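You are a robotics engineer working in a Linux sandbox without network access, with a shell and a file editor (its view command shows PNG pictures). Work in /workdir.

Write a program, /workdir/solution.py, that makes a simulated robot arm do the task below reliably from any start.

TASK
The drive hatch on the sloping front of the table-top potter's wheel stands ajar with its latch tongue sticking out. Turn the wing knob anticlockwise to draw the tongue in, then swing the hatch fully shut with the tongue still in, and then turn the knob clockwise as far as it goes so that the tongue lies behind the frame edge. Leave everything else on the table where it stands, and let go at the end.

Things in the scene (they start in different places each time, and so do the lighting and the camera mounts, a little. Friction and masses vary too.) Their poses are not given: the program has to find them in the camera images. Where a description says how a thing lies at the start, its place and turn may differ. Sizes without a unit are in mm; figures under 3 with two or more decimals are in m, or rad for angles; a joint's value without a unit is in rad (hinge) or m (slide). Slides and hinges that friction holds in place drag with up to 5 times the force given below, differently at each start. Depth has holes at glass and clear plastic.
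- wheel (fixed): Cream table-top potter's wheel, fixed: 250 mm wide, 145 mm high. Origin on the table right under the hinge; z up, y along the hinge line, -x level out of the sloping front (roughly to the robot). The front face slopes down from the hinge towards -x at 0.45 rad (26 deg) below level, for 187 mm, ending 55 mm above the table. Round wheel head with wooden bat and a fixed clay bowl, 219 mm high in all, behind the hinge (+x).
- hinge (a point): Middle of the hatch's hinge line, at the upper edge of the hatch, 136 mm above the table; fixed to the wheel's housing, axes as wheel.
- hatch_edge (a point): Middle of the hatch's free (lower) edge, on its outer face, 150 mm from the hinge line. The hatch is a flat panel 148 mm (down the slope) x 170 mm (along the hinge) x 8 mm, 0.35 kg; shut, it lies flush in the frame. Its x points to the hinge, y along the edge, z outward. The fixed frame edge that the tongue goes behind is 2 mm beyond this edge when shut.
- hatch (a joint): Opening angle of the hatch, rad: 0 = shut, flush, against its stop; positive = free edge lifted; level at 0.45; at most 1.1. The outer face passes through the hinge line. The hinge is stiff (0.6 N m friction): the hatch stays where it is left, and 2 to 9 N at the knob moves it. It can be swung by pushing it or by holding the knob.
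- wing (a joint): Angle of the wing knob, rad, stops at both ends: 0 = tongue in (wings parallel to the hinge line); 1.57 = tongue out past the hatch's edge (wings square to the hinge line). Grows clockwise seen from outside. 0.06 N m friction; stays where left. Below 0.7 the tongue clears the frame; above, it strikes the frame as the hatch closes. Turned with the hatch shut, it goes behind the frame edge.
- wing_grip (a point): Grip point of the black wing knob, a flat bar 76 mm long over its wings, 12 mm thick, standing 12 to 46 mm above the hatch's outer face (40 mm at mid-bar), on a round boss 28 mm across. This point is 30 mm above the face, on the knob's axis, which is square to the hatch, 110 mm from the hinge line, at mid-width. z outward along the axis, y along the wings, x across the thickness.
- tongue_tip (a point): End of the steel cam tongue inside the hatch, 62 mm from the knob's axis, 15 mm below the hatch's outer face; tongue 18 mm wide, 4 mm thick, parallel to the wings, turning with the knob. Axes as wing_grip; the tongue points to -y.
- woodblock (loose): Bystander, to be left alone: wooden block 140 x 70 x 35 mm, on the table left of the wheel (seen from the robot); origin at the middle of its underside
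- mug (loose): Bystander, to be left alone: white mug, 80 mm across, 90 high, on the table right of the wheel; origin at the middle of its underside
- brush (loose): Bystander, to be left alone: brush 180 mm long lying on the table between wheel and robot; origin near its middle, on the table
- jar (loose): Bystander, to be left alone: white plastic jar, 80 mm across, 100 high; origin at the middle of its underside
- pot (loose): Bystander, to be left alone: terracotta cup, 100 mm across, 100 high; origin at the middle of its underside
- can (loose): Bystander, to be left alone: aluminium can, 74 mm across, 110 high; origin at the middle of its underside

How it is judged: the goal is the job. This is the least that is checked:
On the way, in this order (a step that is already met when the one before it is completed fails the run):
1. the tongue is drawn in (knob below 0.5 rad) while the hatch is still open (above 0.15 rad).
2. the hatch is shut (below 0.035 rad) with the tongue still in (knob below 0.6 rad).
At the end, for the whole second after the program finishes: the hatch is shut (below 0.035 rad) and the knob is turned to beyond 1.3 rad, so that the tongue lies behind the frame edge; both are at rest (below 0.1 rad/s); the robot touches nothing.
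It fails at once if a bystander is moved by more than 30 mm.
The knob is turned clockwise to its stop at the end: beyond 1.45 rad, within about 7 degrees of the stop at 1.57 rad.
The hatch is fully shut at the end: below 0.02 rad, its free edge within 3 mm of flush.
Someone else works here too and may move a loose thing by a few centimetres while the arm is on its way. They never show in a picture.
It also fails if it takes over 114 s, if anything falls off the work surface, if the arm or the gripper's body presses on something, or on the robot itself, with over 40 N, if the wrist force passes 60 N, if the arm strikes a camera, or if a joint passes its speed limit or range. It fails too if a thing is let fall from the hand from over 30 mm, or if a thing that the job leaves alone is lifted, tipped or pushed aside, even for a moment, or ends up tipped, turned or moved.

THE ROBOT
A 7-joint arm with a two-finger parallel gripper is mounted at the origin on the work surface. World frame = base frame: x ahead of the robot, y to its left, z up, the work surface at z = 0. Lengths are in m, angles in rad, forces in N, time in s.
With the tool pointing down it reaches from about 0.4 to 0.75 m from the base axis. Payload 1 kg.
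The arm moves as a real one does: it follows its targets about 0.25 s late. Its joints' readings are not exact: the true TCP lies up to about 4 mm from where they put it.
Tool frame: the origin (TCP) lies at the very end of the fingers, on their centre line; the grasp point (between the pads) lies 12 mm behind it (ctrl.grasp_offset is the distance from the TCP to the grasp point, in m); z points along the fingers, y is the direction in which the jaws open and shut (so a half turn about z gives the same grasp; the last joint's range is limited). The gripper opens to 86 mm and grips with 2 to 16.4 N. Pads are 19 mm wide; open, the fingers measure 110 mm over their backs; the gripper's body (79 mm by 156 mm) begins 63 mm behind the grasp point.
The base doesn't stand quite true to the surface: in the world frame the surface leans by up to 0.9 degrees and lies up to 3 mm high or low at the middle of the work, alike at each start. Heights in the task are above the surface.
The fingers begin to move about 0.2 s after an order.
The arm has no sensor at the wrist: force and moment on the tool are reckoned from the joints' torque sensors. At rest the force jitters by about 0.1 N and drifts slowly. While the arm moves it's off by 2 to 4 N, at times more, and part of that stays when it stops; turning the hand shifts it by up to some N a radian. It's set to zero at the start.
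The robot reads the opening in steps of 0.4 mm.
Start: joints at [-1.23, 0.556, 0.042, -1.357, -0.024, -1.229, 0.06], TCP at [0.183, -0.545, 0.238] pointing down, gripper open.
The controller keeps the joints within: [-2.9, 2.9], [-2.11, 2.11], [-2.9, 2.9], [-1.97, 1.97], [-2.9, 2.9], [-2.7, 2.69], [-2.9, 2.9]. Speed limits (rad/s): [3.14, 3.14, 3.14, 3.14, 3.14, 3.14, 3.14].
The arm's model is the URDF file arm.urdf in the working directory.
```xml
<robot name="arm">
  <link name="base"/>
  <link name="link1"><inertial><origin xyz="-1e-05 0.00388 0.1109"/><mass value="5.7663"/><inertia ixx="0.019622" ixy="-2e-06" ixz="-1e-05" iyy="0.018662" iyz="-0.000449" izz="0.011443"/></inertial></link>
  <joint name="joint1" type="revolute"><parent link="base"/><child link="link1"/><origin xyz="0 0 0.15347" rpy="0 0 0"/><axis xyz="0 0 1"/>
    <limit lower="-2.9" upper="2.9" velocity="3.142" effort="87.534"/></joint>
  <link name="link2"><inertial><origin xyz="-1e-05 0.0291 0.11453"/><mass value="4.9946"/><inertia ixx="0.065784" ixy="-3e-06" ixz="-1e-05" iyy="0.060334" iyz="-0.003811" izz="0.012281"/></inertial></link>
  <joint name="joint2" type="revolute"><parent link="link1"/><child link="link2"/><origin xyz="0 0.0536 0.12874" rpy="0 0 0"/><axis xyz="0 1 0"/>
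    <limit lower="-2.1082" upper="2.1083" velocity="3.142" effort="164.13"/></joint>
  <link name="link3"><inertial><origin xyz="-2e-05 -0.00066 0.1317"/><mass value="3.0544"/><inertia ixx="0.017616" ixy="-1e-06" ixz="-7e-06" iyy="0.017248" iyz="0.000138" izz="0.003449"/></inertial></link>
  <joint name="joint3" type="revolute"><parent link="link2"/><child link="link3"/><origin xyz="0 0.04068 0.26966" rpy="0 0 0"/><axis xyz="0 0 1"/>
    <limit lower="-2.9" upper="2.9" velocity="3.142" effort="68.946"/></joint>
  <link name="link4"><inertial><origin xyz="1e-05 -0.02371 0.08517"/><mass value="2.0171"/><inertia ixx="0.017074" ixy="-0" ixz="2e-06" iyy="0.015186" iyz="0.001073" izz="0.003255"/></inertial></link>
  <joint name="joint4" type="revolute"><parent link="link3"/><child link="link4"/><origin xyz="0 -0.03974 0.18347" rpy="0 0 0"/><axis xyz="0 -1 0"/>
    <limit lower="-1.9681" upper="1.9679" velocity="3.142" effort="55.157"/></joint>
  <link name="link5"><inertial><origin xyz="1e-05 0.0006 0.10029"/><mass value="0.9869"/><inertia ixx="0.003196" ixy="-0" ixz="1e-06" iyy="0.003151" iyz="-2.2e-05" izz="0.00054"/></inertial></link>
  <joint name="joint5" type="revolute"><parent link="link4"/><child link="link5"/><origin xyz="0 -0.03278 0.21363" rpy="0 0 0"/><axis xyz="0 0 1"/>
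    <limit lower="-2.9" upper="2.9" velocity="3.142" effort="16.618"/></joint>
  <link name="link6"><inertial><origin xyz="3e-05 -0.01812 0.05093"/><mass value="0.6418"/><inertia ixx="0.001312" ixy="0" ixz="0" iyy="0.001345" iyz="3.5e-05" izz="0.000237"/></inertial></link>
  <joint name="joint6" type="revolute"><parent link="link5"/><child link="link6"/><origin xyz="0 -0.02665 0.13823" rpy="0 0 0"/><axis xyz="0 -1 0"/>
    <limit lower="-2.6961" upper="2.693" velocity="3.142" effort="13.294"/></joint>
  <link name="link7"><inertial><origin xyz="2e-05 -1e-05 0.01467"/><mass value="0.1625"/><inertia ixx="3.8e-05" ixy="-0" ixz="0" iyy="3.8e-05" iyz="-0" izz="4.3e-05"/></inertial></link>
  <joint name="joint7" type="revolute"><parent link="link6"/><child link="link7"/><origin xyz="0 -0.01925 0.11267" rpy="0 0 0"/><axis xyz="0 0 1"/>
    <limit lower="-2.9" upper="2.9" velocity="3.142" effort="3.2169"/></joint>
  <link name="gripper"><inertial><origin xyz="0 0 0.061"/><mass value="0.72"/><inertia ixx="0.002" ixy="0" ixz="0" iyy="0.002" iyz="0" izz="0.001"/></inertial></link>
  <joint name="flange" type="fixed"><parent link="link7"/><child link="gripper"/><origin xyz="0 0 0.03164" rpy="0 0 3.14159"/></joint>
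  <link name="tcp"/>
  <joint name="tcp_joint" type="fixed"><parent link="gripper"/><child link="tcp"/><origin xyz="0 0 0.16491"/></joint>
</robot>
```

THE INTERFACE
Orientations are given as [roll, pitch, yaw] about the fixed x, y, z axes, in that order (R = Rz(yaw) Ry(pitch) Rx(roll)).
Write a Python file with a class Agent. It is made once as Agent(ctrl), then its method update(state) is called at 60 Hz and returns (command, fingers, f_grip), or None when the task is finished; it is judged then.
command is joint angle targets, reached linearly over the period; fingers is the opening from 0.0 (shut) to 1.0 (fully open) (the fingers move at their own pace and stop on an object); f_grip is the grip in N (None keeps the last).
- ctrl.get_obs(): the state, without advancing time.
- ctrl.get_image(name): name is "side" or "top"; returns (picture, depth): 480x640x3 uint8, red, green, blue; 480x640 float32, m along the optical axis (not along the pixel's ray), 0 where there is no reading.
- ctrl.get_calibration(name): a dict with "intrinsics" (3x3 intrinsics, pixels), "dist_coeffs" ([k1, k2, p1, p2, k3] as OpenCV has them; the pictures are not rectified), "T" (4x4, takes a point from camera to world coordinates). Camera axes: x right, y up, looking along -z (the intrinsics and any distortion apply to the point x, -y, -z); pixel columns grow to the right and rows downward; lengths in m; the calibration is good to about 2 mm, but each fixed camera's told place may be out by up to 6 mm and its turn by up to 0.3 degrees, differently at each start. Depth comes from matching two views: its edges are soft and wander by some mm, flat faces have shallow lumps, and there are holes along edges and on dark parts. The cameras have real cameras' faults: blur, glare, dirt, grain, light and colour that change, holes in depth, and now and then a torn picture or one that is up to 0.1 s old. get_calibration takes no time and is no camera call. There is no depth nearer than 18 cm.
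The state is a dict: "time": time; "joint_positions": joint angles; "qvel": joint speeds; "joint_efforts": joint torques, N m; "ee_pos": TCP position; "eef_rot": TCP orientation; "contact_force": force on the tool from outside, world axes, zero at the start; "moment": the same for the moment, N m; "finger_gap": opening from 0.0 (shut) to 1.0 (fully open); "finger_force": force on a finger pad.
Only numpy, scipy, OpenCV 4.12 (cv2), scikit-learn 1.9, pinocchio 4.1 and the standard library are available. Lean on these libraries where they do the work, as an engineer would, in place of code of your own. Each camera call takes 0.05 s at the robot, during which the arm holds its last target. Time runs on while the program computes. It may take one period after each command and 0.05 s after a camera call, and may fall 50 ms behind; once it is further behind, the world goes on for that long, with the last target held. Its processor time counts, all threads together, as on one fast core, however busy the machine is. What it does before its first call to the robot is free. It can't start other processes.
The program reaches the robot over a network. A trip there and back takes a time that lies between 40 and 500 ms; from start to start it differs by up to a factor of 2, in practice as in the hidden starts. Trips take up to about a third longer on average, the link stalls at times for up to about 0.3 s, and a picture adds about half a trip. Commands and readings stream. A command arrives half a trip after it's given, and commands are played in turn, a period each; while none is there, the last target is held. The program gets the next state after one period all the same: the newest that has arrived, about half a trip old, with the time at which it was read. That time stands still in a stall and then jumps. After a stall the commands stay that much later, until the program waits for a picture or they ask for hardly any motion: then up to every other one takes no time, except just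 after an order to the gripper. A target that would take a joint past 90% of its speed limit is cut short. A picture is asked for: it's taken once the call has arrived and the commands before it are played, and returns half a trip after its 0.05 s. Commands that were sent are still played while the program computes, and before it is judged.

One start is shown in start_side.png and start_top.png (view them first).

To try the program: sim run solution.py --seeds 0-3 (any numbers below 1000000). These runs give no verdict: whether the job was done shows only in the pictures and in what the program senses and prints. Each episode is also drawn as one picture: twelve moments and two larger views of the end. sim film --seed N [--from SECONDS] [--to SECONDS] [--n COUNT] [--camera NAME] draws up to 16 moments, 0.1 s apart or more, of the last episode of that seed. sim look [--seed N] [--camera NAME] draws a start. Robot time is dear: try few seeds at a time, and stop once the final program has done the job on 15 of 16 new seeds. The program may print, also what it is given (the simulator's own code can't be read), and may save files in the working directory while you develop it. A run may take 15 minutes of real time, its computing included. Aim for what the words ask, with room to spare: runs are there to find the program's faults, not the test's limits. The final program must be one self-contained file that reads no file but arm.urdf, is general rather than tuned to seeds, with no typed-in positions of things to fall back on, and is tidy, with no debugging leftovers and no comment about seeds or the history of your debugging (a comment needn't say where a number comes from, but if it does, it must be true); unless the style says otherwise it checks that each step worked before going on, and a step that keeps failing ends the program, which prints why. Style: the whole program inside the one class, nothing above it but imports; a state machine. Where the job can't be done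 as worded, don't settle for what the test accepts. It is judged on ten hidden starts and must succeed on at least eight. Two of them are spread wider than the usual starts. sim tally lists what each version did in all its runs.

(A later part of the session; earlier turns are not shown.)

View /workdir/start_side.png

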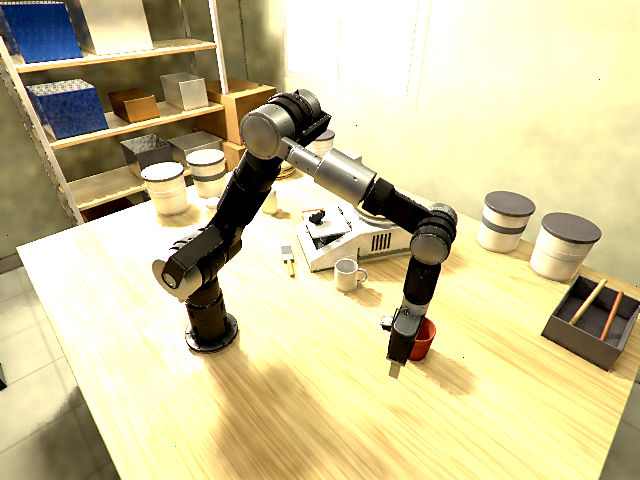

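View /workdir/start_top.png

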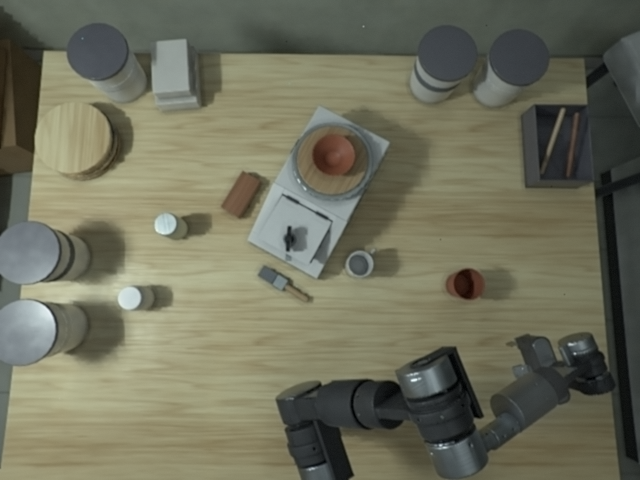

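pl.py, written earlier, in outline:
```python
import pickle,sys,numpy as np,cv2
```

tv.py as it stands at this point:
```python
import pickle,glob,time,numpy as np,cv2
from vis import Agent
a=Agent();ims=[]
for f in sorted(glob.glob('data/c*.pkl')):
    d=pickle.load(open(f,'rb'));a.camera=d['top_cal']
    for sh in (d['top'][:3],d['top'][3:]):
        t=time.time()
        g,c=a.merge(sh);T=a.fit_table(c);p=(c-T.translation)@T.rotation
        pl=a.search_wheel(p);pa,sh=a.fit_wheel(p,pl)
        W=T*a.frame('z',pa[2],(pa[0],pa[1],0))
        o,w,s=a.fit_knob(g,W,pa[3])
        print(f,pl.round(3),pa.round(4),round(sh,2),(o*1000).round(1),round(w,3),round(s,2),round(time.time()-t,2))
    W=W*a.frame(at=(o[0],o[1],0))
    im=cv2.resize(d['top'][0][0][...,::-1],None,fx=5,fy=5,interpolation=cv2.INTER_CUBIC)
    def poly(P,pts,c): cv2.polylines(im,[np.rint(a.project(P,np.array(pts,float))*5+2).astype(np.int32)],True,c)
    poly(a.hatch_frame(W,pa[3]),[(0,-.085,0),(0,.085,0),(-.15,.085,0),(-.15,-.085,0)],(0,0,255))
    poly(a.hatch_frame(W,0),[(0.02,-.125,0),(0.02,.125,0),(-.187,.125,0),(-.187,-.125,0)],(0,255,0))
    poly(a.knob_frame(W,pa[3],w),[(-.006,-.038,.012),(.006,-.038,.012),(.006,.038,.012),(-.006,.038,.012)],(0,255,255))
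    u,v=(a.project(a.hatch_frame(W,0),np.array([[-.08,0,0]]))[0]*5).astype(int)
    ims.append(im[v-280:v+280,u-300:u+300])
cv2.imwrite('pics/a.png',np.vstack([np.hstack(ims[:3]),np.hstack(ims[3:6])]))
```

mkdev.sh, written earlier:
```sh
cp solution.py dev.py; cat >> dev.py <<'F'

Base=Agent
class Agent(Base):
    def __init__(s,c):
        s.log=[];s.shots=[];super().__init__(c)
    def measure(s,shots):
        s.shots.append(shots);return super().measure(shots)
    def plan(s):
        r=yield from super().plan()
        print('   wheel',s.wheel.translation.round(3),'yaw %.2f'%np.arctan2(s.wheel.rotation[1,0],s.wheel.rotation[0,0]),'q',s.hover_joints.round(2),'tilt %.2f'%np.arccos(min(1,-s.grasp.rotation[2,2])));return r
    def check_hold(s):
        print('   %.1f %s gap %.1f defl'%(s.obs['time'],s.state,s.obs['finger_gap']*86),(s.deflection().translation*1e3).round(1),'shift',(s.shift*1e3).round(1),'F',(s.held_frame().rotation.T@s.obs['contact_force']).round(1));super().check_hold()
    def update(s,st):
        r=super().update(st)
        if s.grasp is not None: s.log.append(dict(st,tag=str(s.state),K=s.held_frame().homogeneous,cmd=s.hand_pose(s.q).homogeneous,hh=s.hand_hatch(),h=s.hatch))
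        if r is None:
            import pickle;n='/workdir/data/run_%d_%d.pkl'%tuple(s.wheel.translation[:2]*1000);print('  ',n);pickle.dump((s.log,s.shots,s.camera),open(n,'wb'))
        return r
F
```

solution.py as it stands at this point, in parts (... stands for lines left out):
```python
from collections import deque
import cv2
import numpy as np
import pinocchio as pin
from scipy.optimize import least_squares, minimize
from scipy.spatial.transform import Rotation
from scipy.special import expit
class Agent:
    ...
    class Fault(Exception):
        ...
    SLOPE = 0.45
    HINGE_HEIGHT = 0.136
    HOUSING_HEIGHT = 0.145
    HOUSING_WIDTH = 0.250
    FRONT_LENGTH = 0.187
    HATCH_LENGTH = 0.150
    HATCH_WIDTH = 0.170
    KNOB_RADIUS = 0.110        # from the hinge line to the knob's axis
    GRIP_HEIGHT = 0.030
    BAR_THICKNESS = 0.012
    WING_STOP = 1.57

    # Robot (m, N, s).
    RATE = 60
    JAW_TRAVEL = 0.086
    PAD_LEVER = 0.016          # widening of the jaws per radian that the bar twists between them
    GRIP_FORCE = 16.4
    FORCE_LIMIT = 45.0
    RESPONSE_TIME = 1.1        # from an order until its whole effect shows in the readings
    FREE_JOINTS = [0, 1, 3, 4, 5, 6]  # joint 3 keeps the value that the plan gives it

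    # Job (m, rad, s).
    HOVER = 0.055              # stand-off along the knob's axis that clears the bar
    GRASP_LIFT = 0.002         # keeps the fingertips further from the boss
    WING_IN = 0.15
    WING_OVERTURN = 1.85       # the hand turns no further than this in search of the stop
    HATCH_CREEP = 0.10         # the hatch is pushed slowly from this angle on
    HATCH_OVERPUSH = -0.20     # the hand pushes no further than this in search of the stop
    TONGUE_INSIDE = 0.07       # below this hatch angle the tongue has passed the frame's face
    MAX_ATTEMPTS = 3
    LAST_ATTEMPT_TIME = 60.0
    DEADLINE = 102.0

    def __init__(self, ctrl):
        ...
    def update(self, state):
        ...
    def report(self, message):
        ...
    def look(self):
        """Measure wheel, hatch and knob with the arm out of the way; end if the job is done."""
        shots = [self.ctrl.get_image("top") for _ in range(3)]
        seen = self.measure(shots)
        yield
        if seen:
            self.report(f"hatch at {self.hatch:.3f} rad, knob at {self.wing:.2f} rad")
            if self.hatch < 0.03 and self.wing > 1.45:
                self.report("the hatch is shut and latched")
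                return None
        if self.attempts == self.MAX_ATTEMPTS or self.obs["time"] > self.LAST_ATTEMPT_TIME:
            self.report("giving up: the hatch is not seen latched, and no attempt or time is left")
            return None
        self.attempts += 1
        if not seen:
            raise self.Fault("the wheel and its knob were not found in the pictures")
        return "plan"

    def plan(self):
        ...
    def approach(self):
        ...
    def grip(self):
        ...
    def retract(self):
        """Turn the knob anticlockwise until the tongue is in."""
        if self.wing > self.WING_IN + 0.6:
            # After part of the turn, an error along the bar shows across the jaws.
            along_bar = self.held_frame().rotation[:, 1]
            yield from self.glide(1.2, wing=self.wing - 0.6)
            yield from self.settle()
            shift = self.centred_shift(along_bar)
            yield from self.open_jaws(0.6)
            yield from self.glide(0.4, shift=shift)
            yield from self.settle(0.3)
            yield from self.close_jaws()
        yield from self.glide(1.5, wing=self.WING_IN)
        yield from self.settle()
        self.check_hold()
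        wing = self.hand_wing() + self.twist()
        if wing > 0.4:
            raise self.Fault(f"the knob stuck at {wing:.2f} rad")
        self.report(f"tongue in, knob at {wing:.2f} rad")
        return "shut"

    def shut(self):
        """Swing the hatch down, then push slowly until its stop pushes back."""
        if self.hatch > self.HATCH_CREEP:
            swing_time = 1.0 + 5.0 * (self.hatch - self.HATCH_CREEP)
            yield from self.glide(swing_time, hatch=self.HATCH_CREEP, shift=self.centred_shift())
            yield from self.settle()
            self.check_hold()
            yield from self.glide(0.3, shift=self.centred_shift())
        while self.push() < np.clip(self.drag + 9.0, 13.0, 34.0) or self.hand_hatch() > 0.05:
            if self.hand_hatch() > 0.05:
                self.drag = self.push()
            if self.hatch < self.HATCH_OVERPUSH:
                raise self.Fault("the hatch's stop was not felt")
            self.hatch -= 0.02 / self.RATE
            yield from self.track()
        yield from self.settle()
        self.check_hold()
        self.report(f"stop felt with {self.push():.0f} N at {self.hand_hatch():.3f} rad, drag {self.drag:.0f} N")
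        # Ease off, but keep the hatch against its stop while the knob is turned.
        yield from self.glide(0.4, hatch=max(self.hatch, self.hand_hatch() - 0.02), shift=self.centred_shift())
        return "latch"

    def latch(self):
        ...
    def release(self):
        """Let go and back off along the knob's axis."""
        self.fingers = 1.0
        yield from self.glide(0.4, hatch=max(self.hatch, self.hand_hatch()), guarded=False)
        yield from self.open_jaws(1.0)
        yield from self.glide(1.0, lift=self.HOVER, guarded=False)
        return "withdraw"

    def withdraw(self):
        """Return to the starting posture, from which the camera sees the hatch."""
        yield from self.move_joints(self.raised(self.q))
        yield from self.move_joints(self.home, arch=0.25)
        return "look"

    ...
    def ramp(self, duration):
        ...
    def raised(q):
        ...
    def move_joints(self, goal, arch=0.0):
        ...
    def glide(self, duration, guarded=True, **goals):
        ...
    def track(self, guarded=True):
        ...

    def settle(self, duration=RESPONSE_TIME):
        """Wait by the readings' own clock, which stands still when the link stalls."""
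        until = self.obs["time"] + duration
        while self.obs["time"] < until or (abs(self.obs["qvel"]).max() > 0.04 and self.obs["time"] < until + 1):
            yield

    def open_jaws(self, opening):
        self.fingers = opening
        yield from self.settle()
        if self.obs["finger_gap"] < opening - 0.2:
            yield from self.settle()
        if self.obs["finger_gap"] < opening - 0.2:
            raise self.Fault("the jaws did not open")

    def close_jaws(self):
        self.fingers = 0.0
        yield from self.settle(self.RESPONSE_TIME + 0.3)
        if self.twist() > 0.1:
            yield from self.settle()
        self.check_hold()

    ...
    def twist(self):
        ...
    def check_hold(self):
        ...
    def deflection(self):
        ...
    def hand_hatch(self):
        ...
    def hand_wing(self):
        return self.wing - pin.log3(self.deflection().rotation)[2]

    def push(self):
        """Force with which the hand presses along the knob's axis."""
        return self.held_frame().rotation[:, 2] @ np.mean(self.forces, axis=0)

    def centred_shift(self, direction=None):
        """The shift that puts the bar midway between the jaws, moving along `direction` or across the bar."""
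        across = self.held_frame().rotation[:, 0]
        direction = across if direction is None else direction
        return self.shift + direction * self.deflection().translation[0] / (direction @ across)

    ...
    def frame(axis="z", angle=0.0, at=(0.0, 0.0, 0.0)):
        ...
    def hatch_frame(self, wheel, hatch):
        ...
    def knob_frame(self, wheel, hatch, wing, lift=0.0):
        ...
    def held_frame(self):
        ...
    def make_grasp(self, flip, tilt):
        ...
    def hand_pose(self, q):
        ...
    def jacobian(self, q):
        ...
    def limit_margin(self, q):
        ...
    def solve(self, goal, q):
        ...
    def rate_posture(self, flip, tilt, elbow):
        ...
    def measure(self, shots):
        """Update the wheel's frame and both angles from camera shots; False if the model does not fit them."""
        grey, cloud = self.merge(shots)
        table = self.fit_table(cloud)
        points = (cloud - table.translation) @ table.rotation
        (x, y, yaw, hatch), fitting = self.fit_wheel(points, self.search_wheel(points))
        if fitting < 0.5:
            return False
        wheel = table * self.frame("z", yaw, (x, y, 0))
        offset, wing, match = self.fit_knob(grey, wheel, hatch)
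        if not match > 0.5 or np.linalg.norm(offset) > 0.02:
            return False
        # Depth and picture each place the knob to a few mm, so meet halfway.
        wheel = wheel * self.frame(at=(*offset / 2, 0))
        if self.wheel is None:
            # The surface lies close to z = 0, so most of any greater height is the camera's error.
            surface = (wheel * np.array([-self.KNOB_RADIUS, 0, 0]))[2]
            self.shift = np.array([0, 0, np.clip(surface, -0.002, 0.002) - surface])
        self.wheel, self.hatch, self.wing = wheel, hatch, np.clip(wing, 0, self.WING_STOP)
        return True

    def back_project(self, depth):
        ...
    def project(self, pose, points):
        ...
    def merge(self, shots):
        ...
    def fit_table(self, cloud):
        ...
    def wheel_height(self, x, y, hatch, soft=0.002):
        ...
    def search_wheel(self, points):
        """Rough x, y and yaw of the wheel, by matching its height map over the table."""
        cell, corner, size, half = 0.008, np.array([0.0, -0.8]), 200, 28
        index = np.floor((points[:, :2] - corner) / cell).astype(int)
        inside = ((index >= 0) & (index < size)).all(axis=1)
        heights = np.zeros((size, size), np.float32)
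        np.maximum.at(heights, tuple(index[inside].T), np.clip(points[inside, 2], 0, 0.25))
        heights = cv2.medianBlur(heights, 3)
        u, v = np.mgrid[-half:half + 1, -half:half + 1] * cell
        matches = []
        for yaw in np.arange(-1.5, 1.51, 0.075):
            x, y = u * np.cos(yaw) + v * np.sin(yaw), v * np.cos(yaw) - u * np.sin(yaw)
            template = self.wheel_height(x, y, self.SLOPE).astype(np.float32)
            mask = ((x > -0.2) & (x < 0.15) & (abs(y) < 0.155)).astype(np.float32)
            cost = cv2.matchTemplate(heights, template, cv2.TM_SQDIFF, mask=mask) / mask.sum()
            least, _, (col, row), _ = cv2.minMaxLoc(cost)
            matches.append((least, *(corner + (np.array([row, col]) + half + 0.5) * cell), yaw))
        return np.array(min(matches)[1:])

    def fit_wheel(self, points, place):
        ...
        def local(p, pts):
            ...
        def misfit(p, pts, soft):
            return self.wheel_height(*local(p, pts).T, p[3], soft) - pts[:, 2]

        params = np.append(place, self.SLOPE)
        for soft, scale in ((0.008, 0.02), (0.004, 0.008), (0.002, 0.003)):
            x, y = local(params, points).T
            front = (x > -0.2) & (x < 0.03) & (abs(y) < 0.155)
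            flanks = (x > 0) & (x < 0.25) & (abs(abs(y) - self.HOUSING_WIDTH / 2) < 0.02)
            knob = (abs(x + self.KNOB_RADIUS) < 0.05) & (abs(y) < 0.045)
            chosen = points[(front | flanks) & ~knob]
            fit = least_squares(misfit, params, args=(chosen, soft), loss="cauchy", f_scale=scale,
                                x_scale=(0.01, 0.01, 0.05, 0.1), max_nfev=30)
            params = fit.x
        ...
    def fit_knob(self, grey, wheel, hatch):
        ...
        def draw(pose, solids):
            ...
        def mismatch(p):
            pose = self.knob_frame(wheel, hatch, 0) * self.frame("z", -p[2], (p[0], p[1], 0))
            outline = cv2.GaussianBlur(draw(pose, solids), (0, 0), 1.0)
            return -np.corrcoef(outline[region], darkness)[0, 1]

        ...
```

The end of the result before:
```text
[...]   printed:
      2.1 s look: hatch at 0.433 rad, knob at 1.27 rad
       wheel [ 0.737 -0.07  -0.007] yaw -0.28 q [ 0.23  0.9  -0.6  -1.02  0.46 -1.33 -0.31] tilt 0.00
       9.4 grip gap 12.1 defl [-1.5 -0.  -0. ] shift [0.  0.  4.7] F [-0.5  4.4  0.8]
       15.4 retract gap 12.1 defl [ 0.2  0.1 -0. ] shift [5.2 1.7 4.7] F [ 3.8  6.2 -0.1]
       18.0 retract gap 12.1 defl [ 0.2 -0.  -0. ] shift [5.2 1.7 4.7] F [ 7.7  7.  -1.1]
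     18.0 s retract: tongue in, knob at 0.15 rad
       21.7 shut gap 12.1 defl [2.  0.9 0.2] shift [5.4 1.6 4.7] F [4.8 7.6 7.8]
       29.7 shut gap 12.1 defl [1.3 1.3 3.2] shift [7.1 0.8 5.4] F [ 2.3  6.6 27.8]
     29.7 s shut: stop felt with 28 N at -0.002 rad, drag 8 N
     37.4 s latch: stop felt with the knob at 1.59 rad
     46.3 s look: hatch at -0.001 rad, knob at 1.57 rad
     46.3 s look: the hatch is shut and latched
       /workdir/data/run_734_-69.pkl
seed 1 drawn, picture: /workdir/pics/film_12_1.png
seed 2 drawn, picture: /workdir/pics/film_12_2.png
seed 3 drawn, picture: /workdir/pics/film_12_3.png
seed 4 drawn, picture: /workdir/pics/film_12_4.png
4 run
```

```bash
cd /workdir; cat > pl2.py <<'E'
import pickle,sys,numpy as np
from pl import plot
log,*_=pickle.load(open(sys.argv[1],'rb'));t0,t1=map(float,sys.argv[2:4]);log=[l for l in log if t0<l['time']<t1]
t=np.array([l['time'] for l in log])
F=[l['K'][:3,:3].T@l['contact_force'] for l in log];D=[l['K'][:3,:3].T@(l['ee_pos']-l['cmd'][:3,3])*1e3 for l in log]
plot(t,[('F',F),('defl',np.clip(D,-15,15)),('gap',[l['finger_gap']*86 for l in log]),('hh',np.clip([[l['hh'],l['h']] for l in log],-.1,.12)),('qvel',[abs(l['qvel']).max() for l in log])],'pics/a.png',[l['tag'] for l in log])
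E
python pl2.py data/run_690_13.pkl 6 42
```

View /workdir/pics/a.png

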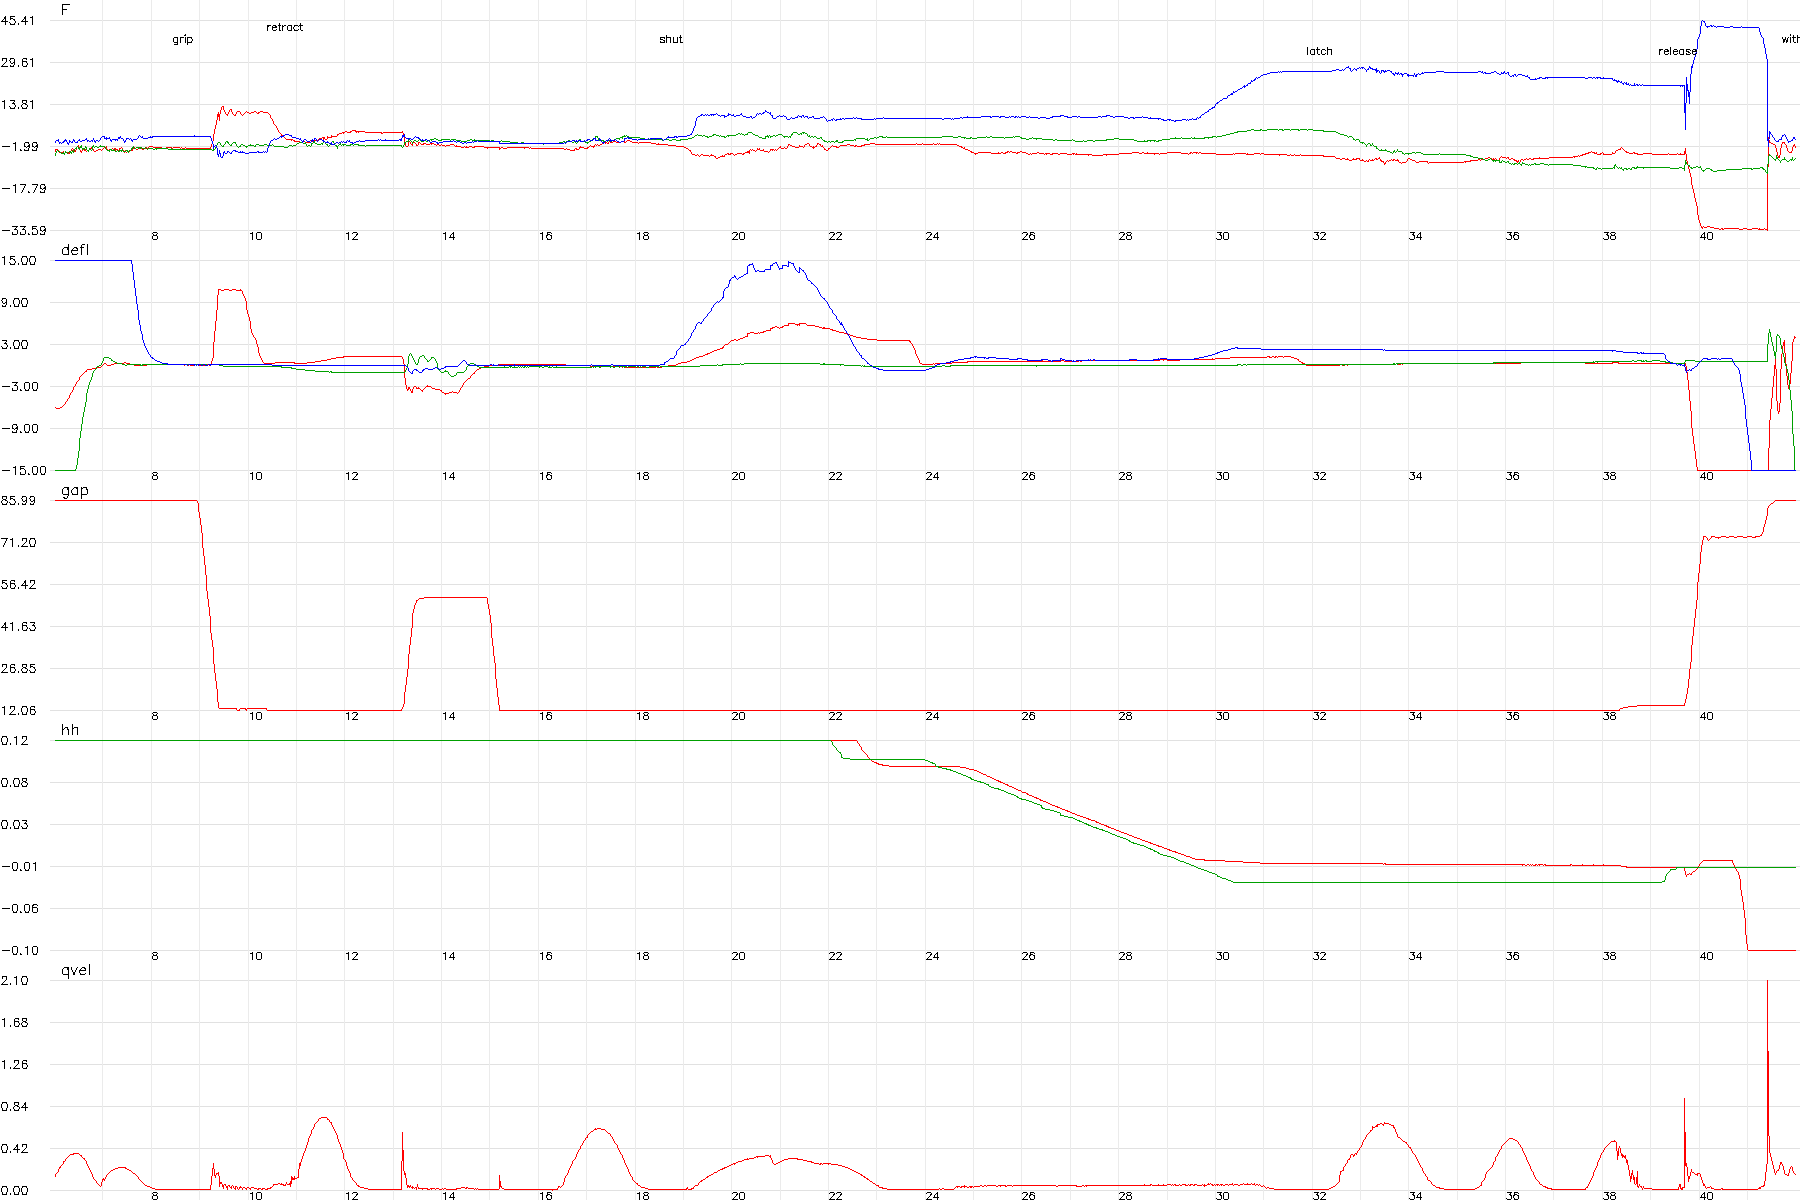

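```bash
cd /workdir; python - <<'E'
s=open('solution.py').read()
def rep(a,b):
    global s
    assert s.count(a)==1,a
    s=s.replace(a,b)
def between(a,b): return s[s.index(a):s.index(b)]
rep("GRASP_LIFT = 0.002         # keeps the fingertips further from the boss","GRASP_LIFT = 0.006         # keeps the fingertips clear of the boss")
rep("FORCE_LIMIT = 45.0","FORCE_LIMIT = 48.0")
rep("    HATCH_OVERPUSH","    HATCH_NEAR = 0.045         # the stop is expected below this angle\n    HATCH_OVERPUSH")
rep(between("        while self.push() < np.clip","    def latch"),'''        while not self.at_hatch_stop():
            while not self.at_hatch_stop():
                near = self.hand_hatch() < self.HATCH_NEAR
                if not near:
                    self.drag = self.push()
                if self.hatch < self.HATCH_OVERPUSH:
                    raise self.Fault("the hatch's stop was not felt")
                self.hatch -= (0.014 if near else 0.03) / self.RATE
                yield from self.track()
            # Only a force that lasts is the stop.
            yield from self.settle()
        self.check_hold()
        self.report(f"stop felt with {self.push():.0f} N at {self.hand_hatch():.3f} rad, drag {self.drag:.0f} N")
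        # Ease off, but keep the hatch against its stop while the knob is turned.
        yield from self.glide(0.4, hatch=(self.hatch + self.hand_hatch()) / 2, shift=self.centred_shift())
        return "latch"

''')
rep('''    def centred_shift''','''    def at_hatch_stop(self):
        return self.hand_hatch() < self.HATCH_NEAR and self.push() > np.clip(self.drag + 8.0, 13.0, 34.0)

    def centred_shift''')
rep(between('''        """Let go and back''',"    def withdraw"),'''        """Take the load off the knob, let go and back off along its axis."""
        # The knob is pressed to its stop by the overturn, so only part of that is taken back.
        wing = min(self.wing, max(self.wing - self.twist() / 2, self.WING_STOP))
        yield from self.settle(0.3)
        yield from self.glide(0.5, guarded=False, hatch=self.hand_hatch(), wing=wing, shift=self.centred_shift())
        yield from self.settle(0.6)
        yield from self.loosen_jaws()
        yield from self.glide(1.2, guarded=False, lift=self.HOVER)
        return "withdraw"

''')
rep('''        yield from self.move_joints(self.raised(self.q))
''','''        yield from self.move_joints(self.raised(self.q))
        self.fingers = 1.0
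''')
rep("self.open_jaws(0.6)","self.loosen_jaws()")
rep(between("    def open_jaws","    def close_jaws"),'''    def loosen_jaws(self):
        """Open just far enough to be free of the knob."""
        self.fingers = min(1.0, self.obs["finger_gap"] + 0.3)
        for _ in range(2):
            yield from self.settle()
            if self.obs["finger_gap"] > self.fingers - 0.1:
                return
        raise self.Fault("the jaws did not open")

''')
rep(between("            # The surface lies close","        self.wheel, self.hatch, self.wing = wheel"),'''            # Ahead of the robot the surface lies closer to z = 0 than the camera can tell.
            self.shift = np.array([0, 0, -(table * np.array([x - self.KNOB_RADIUS, 0, 0]))[2]])
''')
rep(between("            fit = least_squares(misfit","            params = fit.x"),'''            params[3] = min(np.arange(0, 1.11, 0.05), key=lambda hatch: np.log1p(
                (misfit([*params[:3], hatch], chosen, soft) / scale) ** 2).sum())
            fit = least_squares(misfit, params, args=(chosen, soft), loss="cauchy", f_scale=scale, max_nfev=30,
                                x_scale=(0.01, 0.01, 0.05, 0.1), bounds=([-2, -2, -2, -0.1], [2, 2, 2, 1.2]))
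''')
rep("            return -np.corrcoef(outline[region], darkness)[0, 1]","            return -cv2.matchTemplate(outline[region], darkness, cv2.TM_CCOEFF_NORMED).item()")
rep("if not match > 0.5 or","if match < 0.5 or")
rep("cost = cv2.matchTemplate(heights, template, cv2.TM_SQDIFF, mask=mask) / mask.sum()","cost = cv2.matchTemplate(heights, template, cv2.TM_SQDIFF, mask=mask) / mask.sum()")
open('solution.py','w').write(s)
E
cat > tv.py <<'E'
import pickle,glob,time,numpy as np,cv2
from solution import Agent
a=Agent.__new__(Agent)
for f in sorted(glob.glob('data/run*.pkl')):
    log,S,a.camera=pickle.load(open(f,'rb'))
    for sh in S:
        t=time.time()
        g,c=a.merge(sh);T=a.fit_table(c);p=(c-T.translation)@T.rotation
        pl=a.search_wheel(p);pa,sh=a.fit_wheel(p,pl)
        W=T*a.frame('z',pa[2],(pa[0],pa[1],0))
        o,w,s=a.fit_knob(g,W,pa[3])
        print(f,pl.round(3),pa.round(4),round(sh,2),(o*1000).round(1),round(w,3),round(s,2),round(time.time()-t,2))
E
python tv.py
```

```text
data/run_690_13.pkl [0.692 0.012 0.3  ] [0.6939 0.0133 0.3387 0.6955] 0.75 [-5.9  2.8] 1.368 0.79 0.66
data/run_690_13.pkl [0.692 0.012 0.3  ] [ 0.6938  0.0138  0.3323 -0.0018] 0.78 [-6.8  1.6] 1.575 0.91 0.65
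data/run_690_13.pkl [0.692 0.012 0.3  ] [ 0.6934  0.013   0.3358 -0.0051] 0.79 [-6.4  2.6] 1.582 0.91 0.64
data/run_690_13.pkl [0.692 0.012 0.3  ] [ 0.6938  0.0138  0.3359 -0.003 ] 0.77 [-6.   2.1] 1.587 0.91 0.67
data/run_695_-118.pkl [ 0.692 -0.124  0.225] [ 0.6976 -0.118   0.2011  0.597 ] 0.74 [-0.5 -0.1] 1.175 0.85 0.63
data/run_695_-118.pkl [ 0.7   -0.116  0.225] [ 6.989e-01 -1.175e-01  2.021e-01  2.000e-04] 0.8 [-6.8 -1.3] 1.564 0.88 0.74
data/run_695_-118.pkl [ 0.7   -0.116  0.225] [ 0.698  -0.117   0.2016 -0.007 ] 0.79 [-6.3 -2. ] 1.572 0.88 0.73
data/run_695_-118.pkl [ 0.692 -0.124  0.225] [ 0.6986 -0.1182  0.2028 -0.0016] 0.8 [-5.8  0. ] 1.58 0.88 0.65
data/run_704_-35.pkl [ 0.7   -0.036 -0.   ] [ 0.7068 -0.0344 -0.0013  0.4216] 0.76 [-0.4 -1.9] 1.457 0.77 0.74
data/run_704_-35.pkl [ 0.7   -0.036 -0.   ] [ 0.7065 -0.0346 -0.0015  0.0011] 0.78 [-3.7 -0.9] 1.581 0.84 0.62
data/run_734_-69.pkl [ 0.732 -0.068 -0.3  ] [ 0.7377 -0.0697 -0.2755  0.4334] 0.75 [-2.  -1.2] 1.27 0.83 0.65
data/run_734_-69.pkl [ 0.74  -0.068 -0.3  ] [ 0.7384 -0.0696 -0.2789 -0.0014] 0.77 [-6.6 -1.9] 1.587 0.83 0.68
```

```bash
cd /workdir; sed -i 's/if self.hatch < 0.03 and self.wing > 1.45/if self.hatch < 0.02 and self.wing > 1.47/' solution.py; sh mkdev.sh; sim run dev.py --seeds 1,8,10,15
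```

```text
seed 1: ran (50.34 s, 1.55 s of it while the program computed)
  peaks (forces smoothed over 0.04 s; joint_speed as a share of its limit): {'wrist_N': 20.27, 'joint_speed': 0.33}
  printed:
      1.9 s look: hatch at 0.695 rad, knob at 1.37 rad
       wheel [ 0.691  0.014 -0.005] yaw 0.34 q [ 0.23  1.01 -0.6  -0.74  0.37 -1.72  2.43] tilt 0.00
       10.2 grip gap 12.1 defl [10.5 -0.3  0. ] shift [0.  0.  3.7] F [11.7 -2.2 -5. ]
       16.2 retract gap 12.1 defl [ 0.1  0.2 -0. ] shift [ 7.6 -7.7  2.5] F [-2.6 -0.3 -1.5]
       18.8 retract gap 12.1 defl [-0.3  0.2 -0. ] shift [ 7.6 -7.7  2.5] F [-0.4  0.9  0.2]
     18.8 s retract: tongue in, knob at 0.15 rad
       23.9 shut gap 12.1 defl [ 2.4  0.1 -0.4] shift [ 7.3 -7.8  2.6] F [-0.4  4.3  7.8]
       31.2 shut gap 12.1 defl [0.6 0.1 1.4] shift [ 9.5 -7.4  3.4] F [-3.1  6.2 19.3]
     31.2 s shut: stop felt with 19 N at -0.005 rad, drag 8 N
     38.8 s latch: stop felt with the knob at 1.59 rad
     48.8 s look: hatch at -0.002 rad, knob at 1.57 rad
     48.8 s look: the hatch is shut and latched
       /workdir/data/run_690_13.pkl
seed 8: ran (49.12 s, 1.59 s of it while the program computed)
  peaks (forces smoothed over 0.04 s; joint_speed as a share of its limit): {'wrist_N': 23.61, 'joint_speed': 0.32}
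  printed:
      2.5 s look: hatch at 0.436 rad, knob at 1.02 rad
       wheel [0.675 0.155 0.001] yaw 0.61 q [ 0.41  0.74 -0.4  -1.21  0.28 -1.24  2.  ] tilt 0.00
       10.3 grip gap 12.5 defl [-1.8 -0.1 -0.2] shift [ 0.   0.  -3.4] F [-6.8  2.5  2.4]
       16.3 retract gap 12.5 defl [ 0.4 -0.2  0.2] shift [ 0.   4.4 -3.4] F [0.7 1.6 0.3]
       18.9 retract gap 12.5 defl [ 0.4 -0.3  0.2] shift [ 0.   4.4 -3.4] F [ 3.  -0.8 -0.7]
     18.9 s retract: tongue in, knob at 0.18 rad
       22.7 shut gap 12.5 defl [ 0.7 -0.1 -0.8] shift [ 0.3  4.6 -3.4] F [ 0.5 -2.   6.7]
       29.3 shut gap 12.5 defl [ 0.8 -0.1  1.6] shift [ 1.   4.9 -3.2] F [-0.9  0.9 20.5]
     29.3 s shut: stop felt with 21 N at 0.003 rad, drag 6 N
     37.0 s latch: stop felt with the knob at 1.60 rad
     47.4 s look: hatch at 0.007 rad, knob at 1.57 rad
     47.4 s look: the hatch is shut and latched
       /workdir/data/run_673_154.pkl
seed 10: ran (49.48 s, 1.54 s of it while the program computed)
  peaks (forces smoothed over 0.04 s; joint_speed as a share of its limit): {'wrist_N': 21.89, 'joint_speed': 0.31}
  printed:
      2.1 s look: hatch at 0.584 rad, knob at 1.09 rad
       wheel [ 0.66  -0.145  0.007] yaw -0.62 q [ 0.15  0.96 -0.8  -0.96  0.64 -1.57 -0.34] tilt 0.00
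       9.1 grip gap 12.1 defl [-0.9 -0.  -0. ] shift [ 0.   0.  -6.9] F [ 1.3 -0.6  1.7]
       15.2 retract gap 12.1 defl [ 0.   0.  -0.1] shift [ 2.1  0.6 -7.1] F [ 1.9 -0.1 -0.9]
       17.8 retract gap 12.1 defl [ 0.1 -0.1 -0.1] shift [ 2.1  0.6 -7.1] F [ 2.5 -1.  -0.3]
     17.8 s retract: tongue in, knob at 0.15 rad
       22.3 shut gap 12.1 defl [2.1 1.3 0.6] shift [ 2.1  0.5 -7.2] F [ 3.1 -0.4  5.5]
       30.5 shut gap 12.1 defl [1.1 1.7 3. ] shift [ 3.6 -0.9 -6.4] F [ 0.5  1.  21.2]
     30.5 s shut: stop felt with 21 N at -0.009 rad, drag 7 N
     38.1 s latch: stop felt with the knob at 1.57 rad
     47.9 s look: hatch at 0.001 rad, knob at 1.57 rad
     47.9 s look: the hatch is shut and latched
       /workdir/data/run_658_-144.pkl
seed 15: ran (50.63 s, 1.48 s of it while the program computed)
  peaks (forces smoothed over 0.04 s; joint_speed as a share of its limit): {'wrist_N': 18.91, 'joint_speed': 0.33}
  printed:
      2.3 s look: hatch at 0.628 rad, knob at 1.05 rad
       wheel [0.635 0.036 0.   ] yaw -0.67 q [ 0.45  0.93 -0.8  -1.01  0.69 -1.58 -0.07] tilt 0.00
       9.7 grip gap 13.2 defl [ 0.7 -0.  -0. ] shift [ 0.   0.  -1.8] F [ 0.7 -3.1  0.5]
       15.7 retract gap 13.2 defl [ 0.5 -0.   0.1] shift [ 3.3 -1.2 -2.4] F [-0.5 -3.   1.2]
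       18.3 retract gap 13.6 defl [ 0.5 -0.2  0.1] shift [ 3.3 -1.2 -2.4] F [ 0.6 -3.2  1.1]
     18.3 s retract: tongue in, knob at 0.25 rad
       23.0 shut gap 13.2 defl [2.1 1.8 2.9] shift [ 3.6 -1.5 -2.5] F [ 6.2 -5.1  4.1]
       30.7 shut gap 13.6 defl [0.5 2.5 3.6] shift [ 5.  -3.  -1.8] F [ 4.4 -6.6 19.9]
     30.7 s shut: stop felt with 20 N at -0.004 rad, drag 5 N
     38.5 s latch: stop felt with the knob at 1.58 rad
     49.0 s look: hatch at 0.000 rad, knob at 1.57 rad
     49.0 s look: the hatch is shut and latched
       /workdir/data/run_633_37.pkl
seed 1 drawn, picture: /workdir/pics/film_16_1.png
seed 8 drawn, picture: /workdir/pics/film_16_8.png
seed 10 drawn, picture: /workdir/pics/film_16_10.png
seed 15 drawn, picture: /workdir/pics/film_16_15.png
4 run
```

```bash
cd /workdir; sed -i "s/\[l\['finger_gap'\]\*86 for l in log\]/[min(17,l['finger_gap']*86) for l in log]/; s/('qvel',.*for l in log\])\]/('Mz',[l['K'][:3,2]@l['moment'] for l in log])]/" pl2.py; python pl2.py data/run_633_37.pkl 7 43
```

View /workdir/pics/a.png

View /workdir/pics/film_16_15.png

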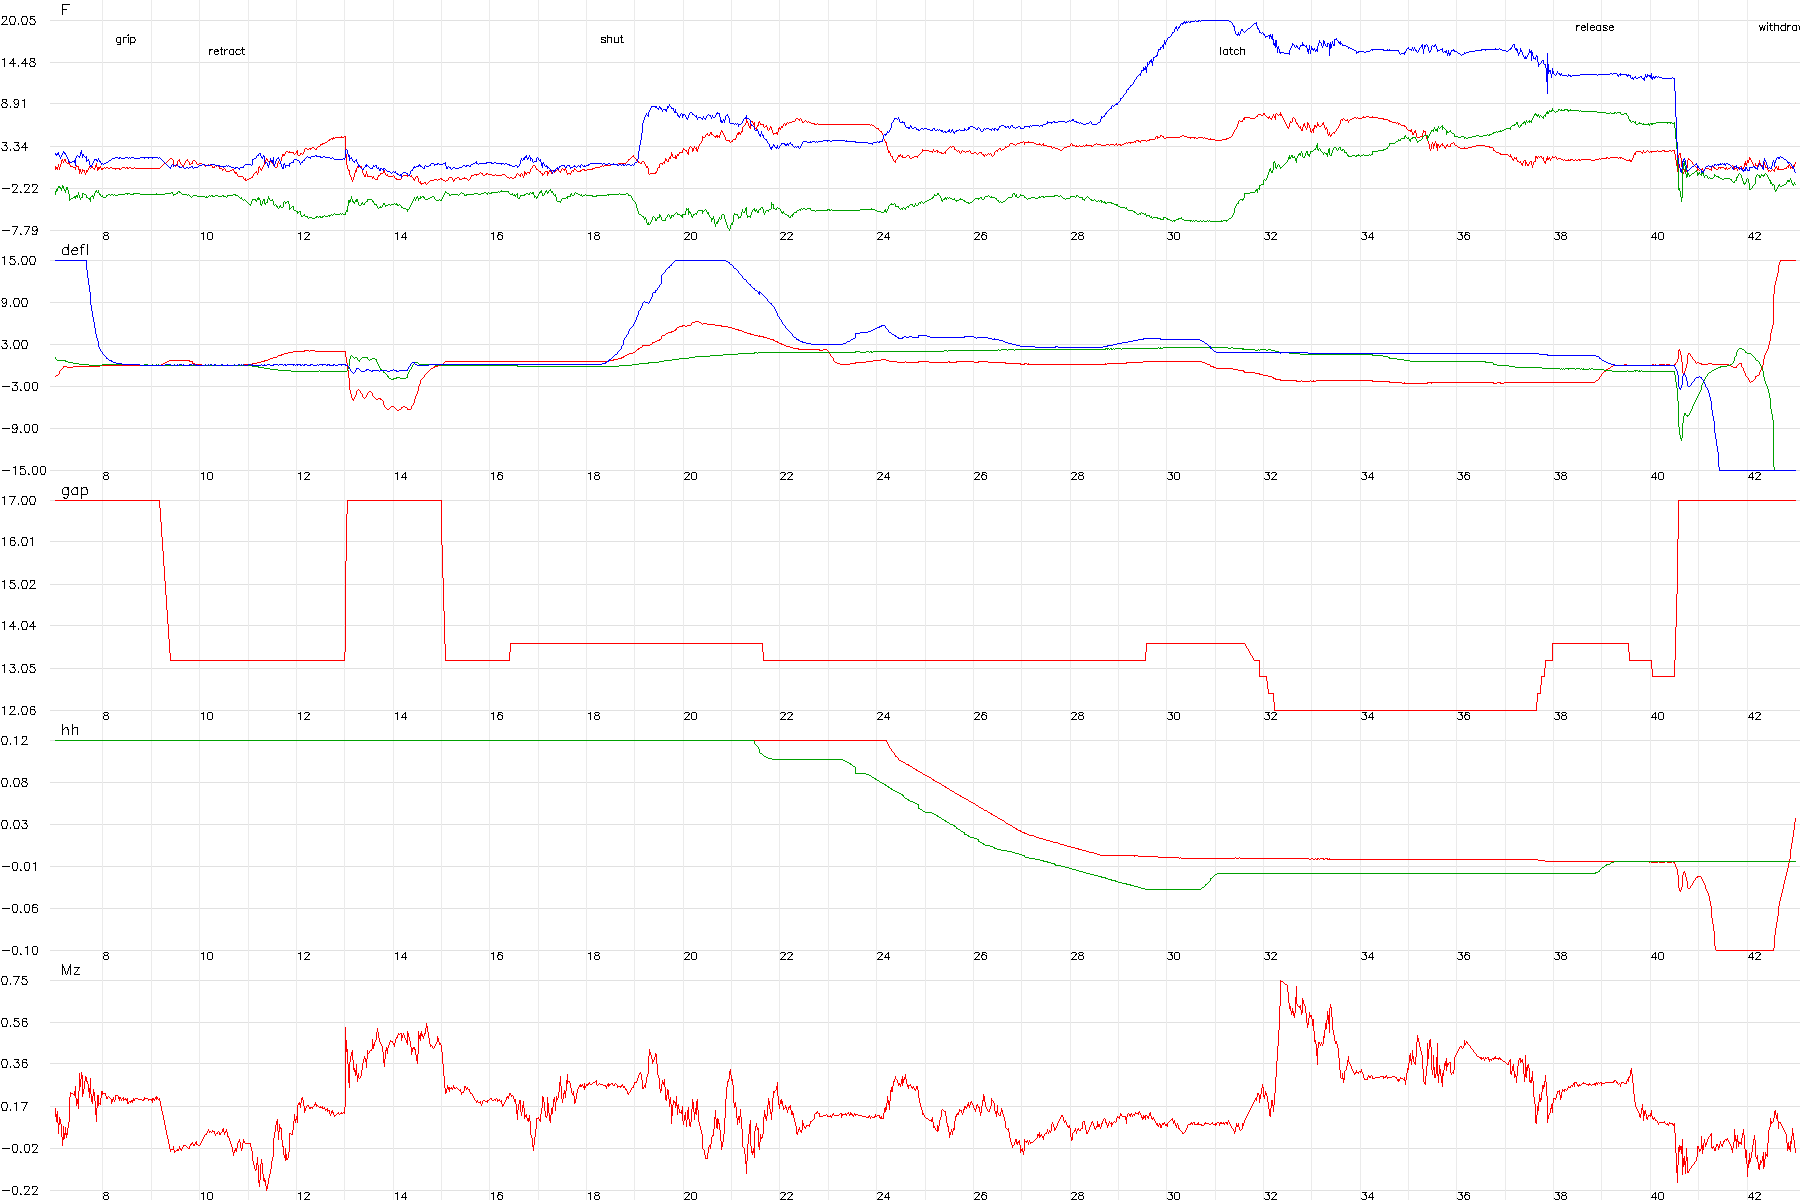

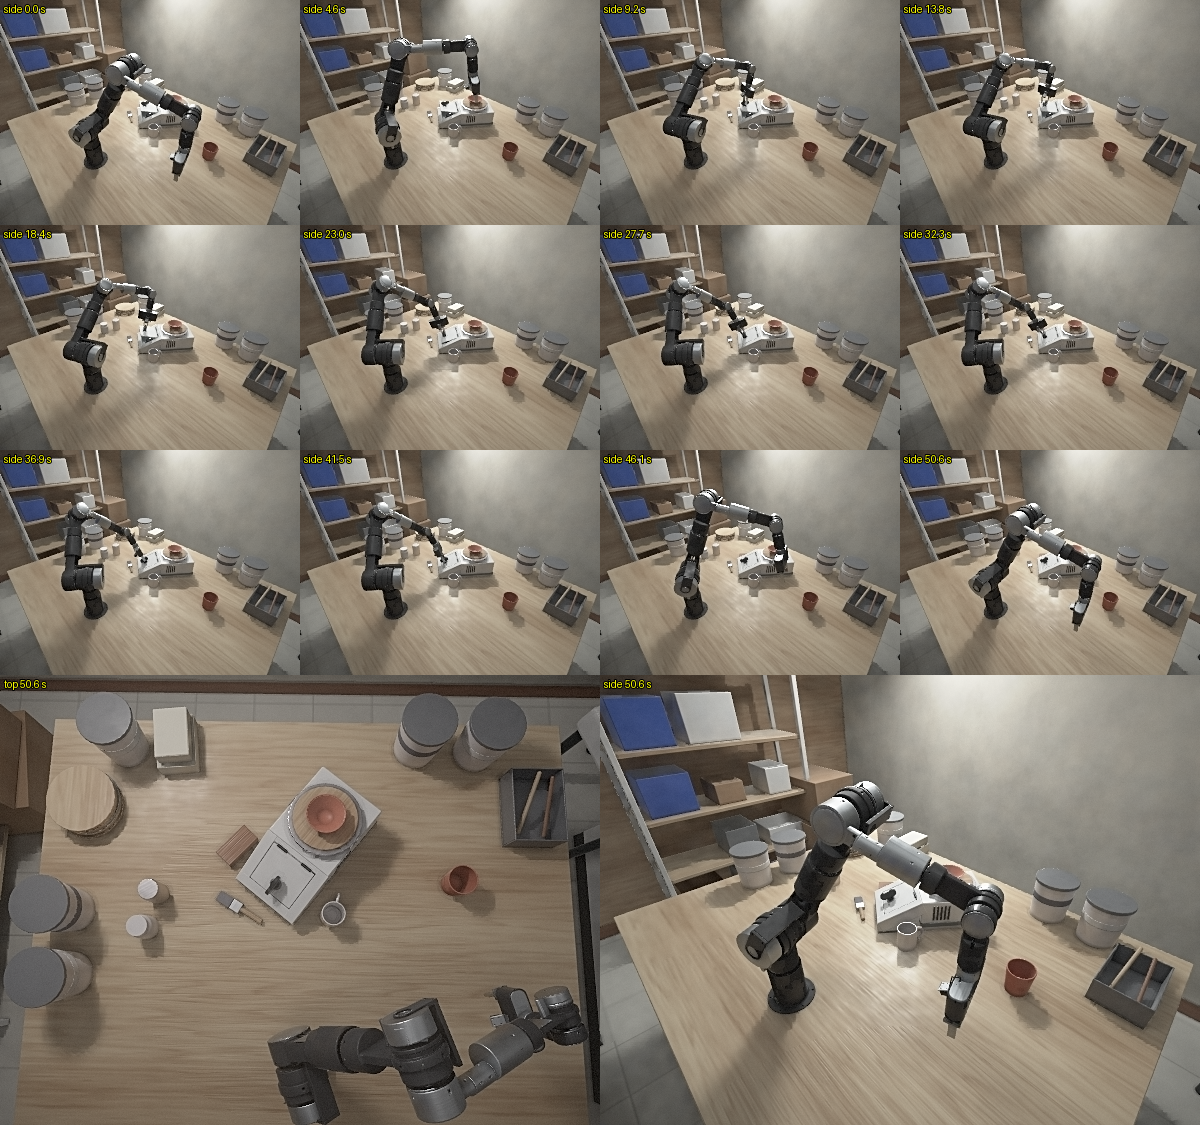

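```bash
cd /workdir; cp dev.py devA.py; cat >> devA.py <<'E'
    def latch(s):
        if s.attempts==1:
            yield from s.glide(1.5,wing=.9)
            raise s.Fault('injected')
        return (yield from super().latch())
E
cp dev.py devB.py; cat >> devB.py <<'E'
    def rate_posture(s,f,t,e): return super().rate_posture(f,.5,e)
    def shut(s):
        if s.attempts==1:
            yield from s.glide(2,hatch=.2)
            raise s.Fault('injected')
        return (yield from super().shut())
E
sim run devA.py --seeds 20; sim run devB.py --seeds 21
```

```text
seed 20: ran (73.18 s, 2.4 s of it while the program computed)
  peaks (forces smoothed over 0.04 s; joint_speed as a share of its limit): {'wrist_N': 21.97, 'joint_speed': 0.33}
  printed:
      2.6 s look: hatch at 0.403 rad, knob at 1.16 rad
       wheel [0.62  0.062 0.005] yaw -0.19 q [ 0.75  1.   -1.2  -1.37  0.92 -1.34 -0.67] tilt 0.00
       10.3 grip gap 12.5 defl [-4.7  0.  -0.1] shift [ 0.   0.  -7.3] F [-1.1 -6.1  4.2]
       16.2 retract gap 12.5 defl [ 0.1 -0.2  0. ] shift [ 1.8  5.2 -7.3] F [ 2.7 -7.7  1.5]
       18.8 retract gap 12.5 defl [ 0.3 -0.3  0.1] shift [ 1.8  5.2 -7.3] F [ 1.8 -9.7  0.5]
     18.8 s retract: tongue in, knob at 0.18 rad
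       22.3 shut gap 12.5 defl [1.1 0.6 0.7] shift [ 2.1  5.1 -7.3] F [  0.5 -10.6   6.3]
       29.6 shut gap 12.5 defl [0.9 1.1 2.7] shift [ 3.1  4.8 -6.9] F [ 0.1 -8.6 22.4]
     29.6 s shut: stop felt with 22 N at -0.004 rad, drag 6 N
     31.5 s latch: failed: injected
     42.9 s look: hatch at -0.001 rad, knob at 0.85 rad
       wheel [0.619 0.06  0.005] yaw -0.18 q [ 1.03  0.96 -1.2  -1.81  1.22 -0.72 -1.21] tilt 0.00
       51.0 grip gap 12.5 defl [-1.5 -0.   0.1] shift [ 3.3  5.7 -7. ] F [ 2.9 -7.7  0.7]
       53.9 shut gap 12.1 defl [0.4 0.5 1.9] shift [ 2.6  6.9 -7.4] F [ -2.3 -10.2  19.5]
     53.9 s shut: stop felt with 20 N at -0.003 rad, drag 6 N
     60.5 s latch: stop felt with the knob at 1.59 rad
     71.4 s look: hatch at 0.005 rad, knob at 1.57 rad
     71.4 s look: the hatch is shut and latched
       /workdir/data/run_616_62.pkl
seed 20 drawn, picture: /workdir/pics/film_17_20.png
1 run
seed 21: ran (11.27 s, 3.33 s of it while the program computed)
  peaks (forces smoothed over 0.04 s; joint_speed as a share of its limit): {'wrist_N': 0.21, 'joint_speed': 0.0}
  printed:
      2.1 s look: hatch at 0.633 rad, knob at 1.04 rad
      2.1 s plan: failed: the knob is out of reach
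      4.6 s look: hatch at 0.631 rad, knob at 1.04 rad
      4.7 s plan: failed: the knob is out of reach
      7.1 s look: hatch at 0.631 rad, knob at 1.02 rad
      7.1 s plan: failed: the knob is out of reach
      9.7 s look: hatch at 0.632 rad, knob at 1.05 rad
      9.7 s look: giving up: the hatch is not seen latched, and no attempt or time is left
       /workdir/data/run_692_27.pkl
seed 21 drawn, picture: /workdir/pics/film_18_21.png
1 run
```

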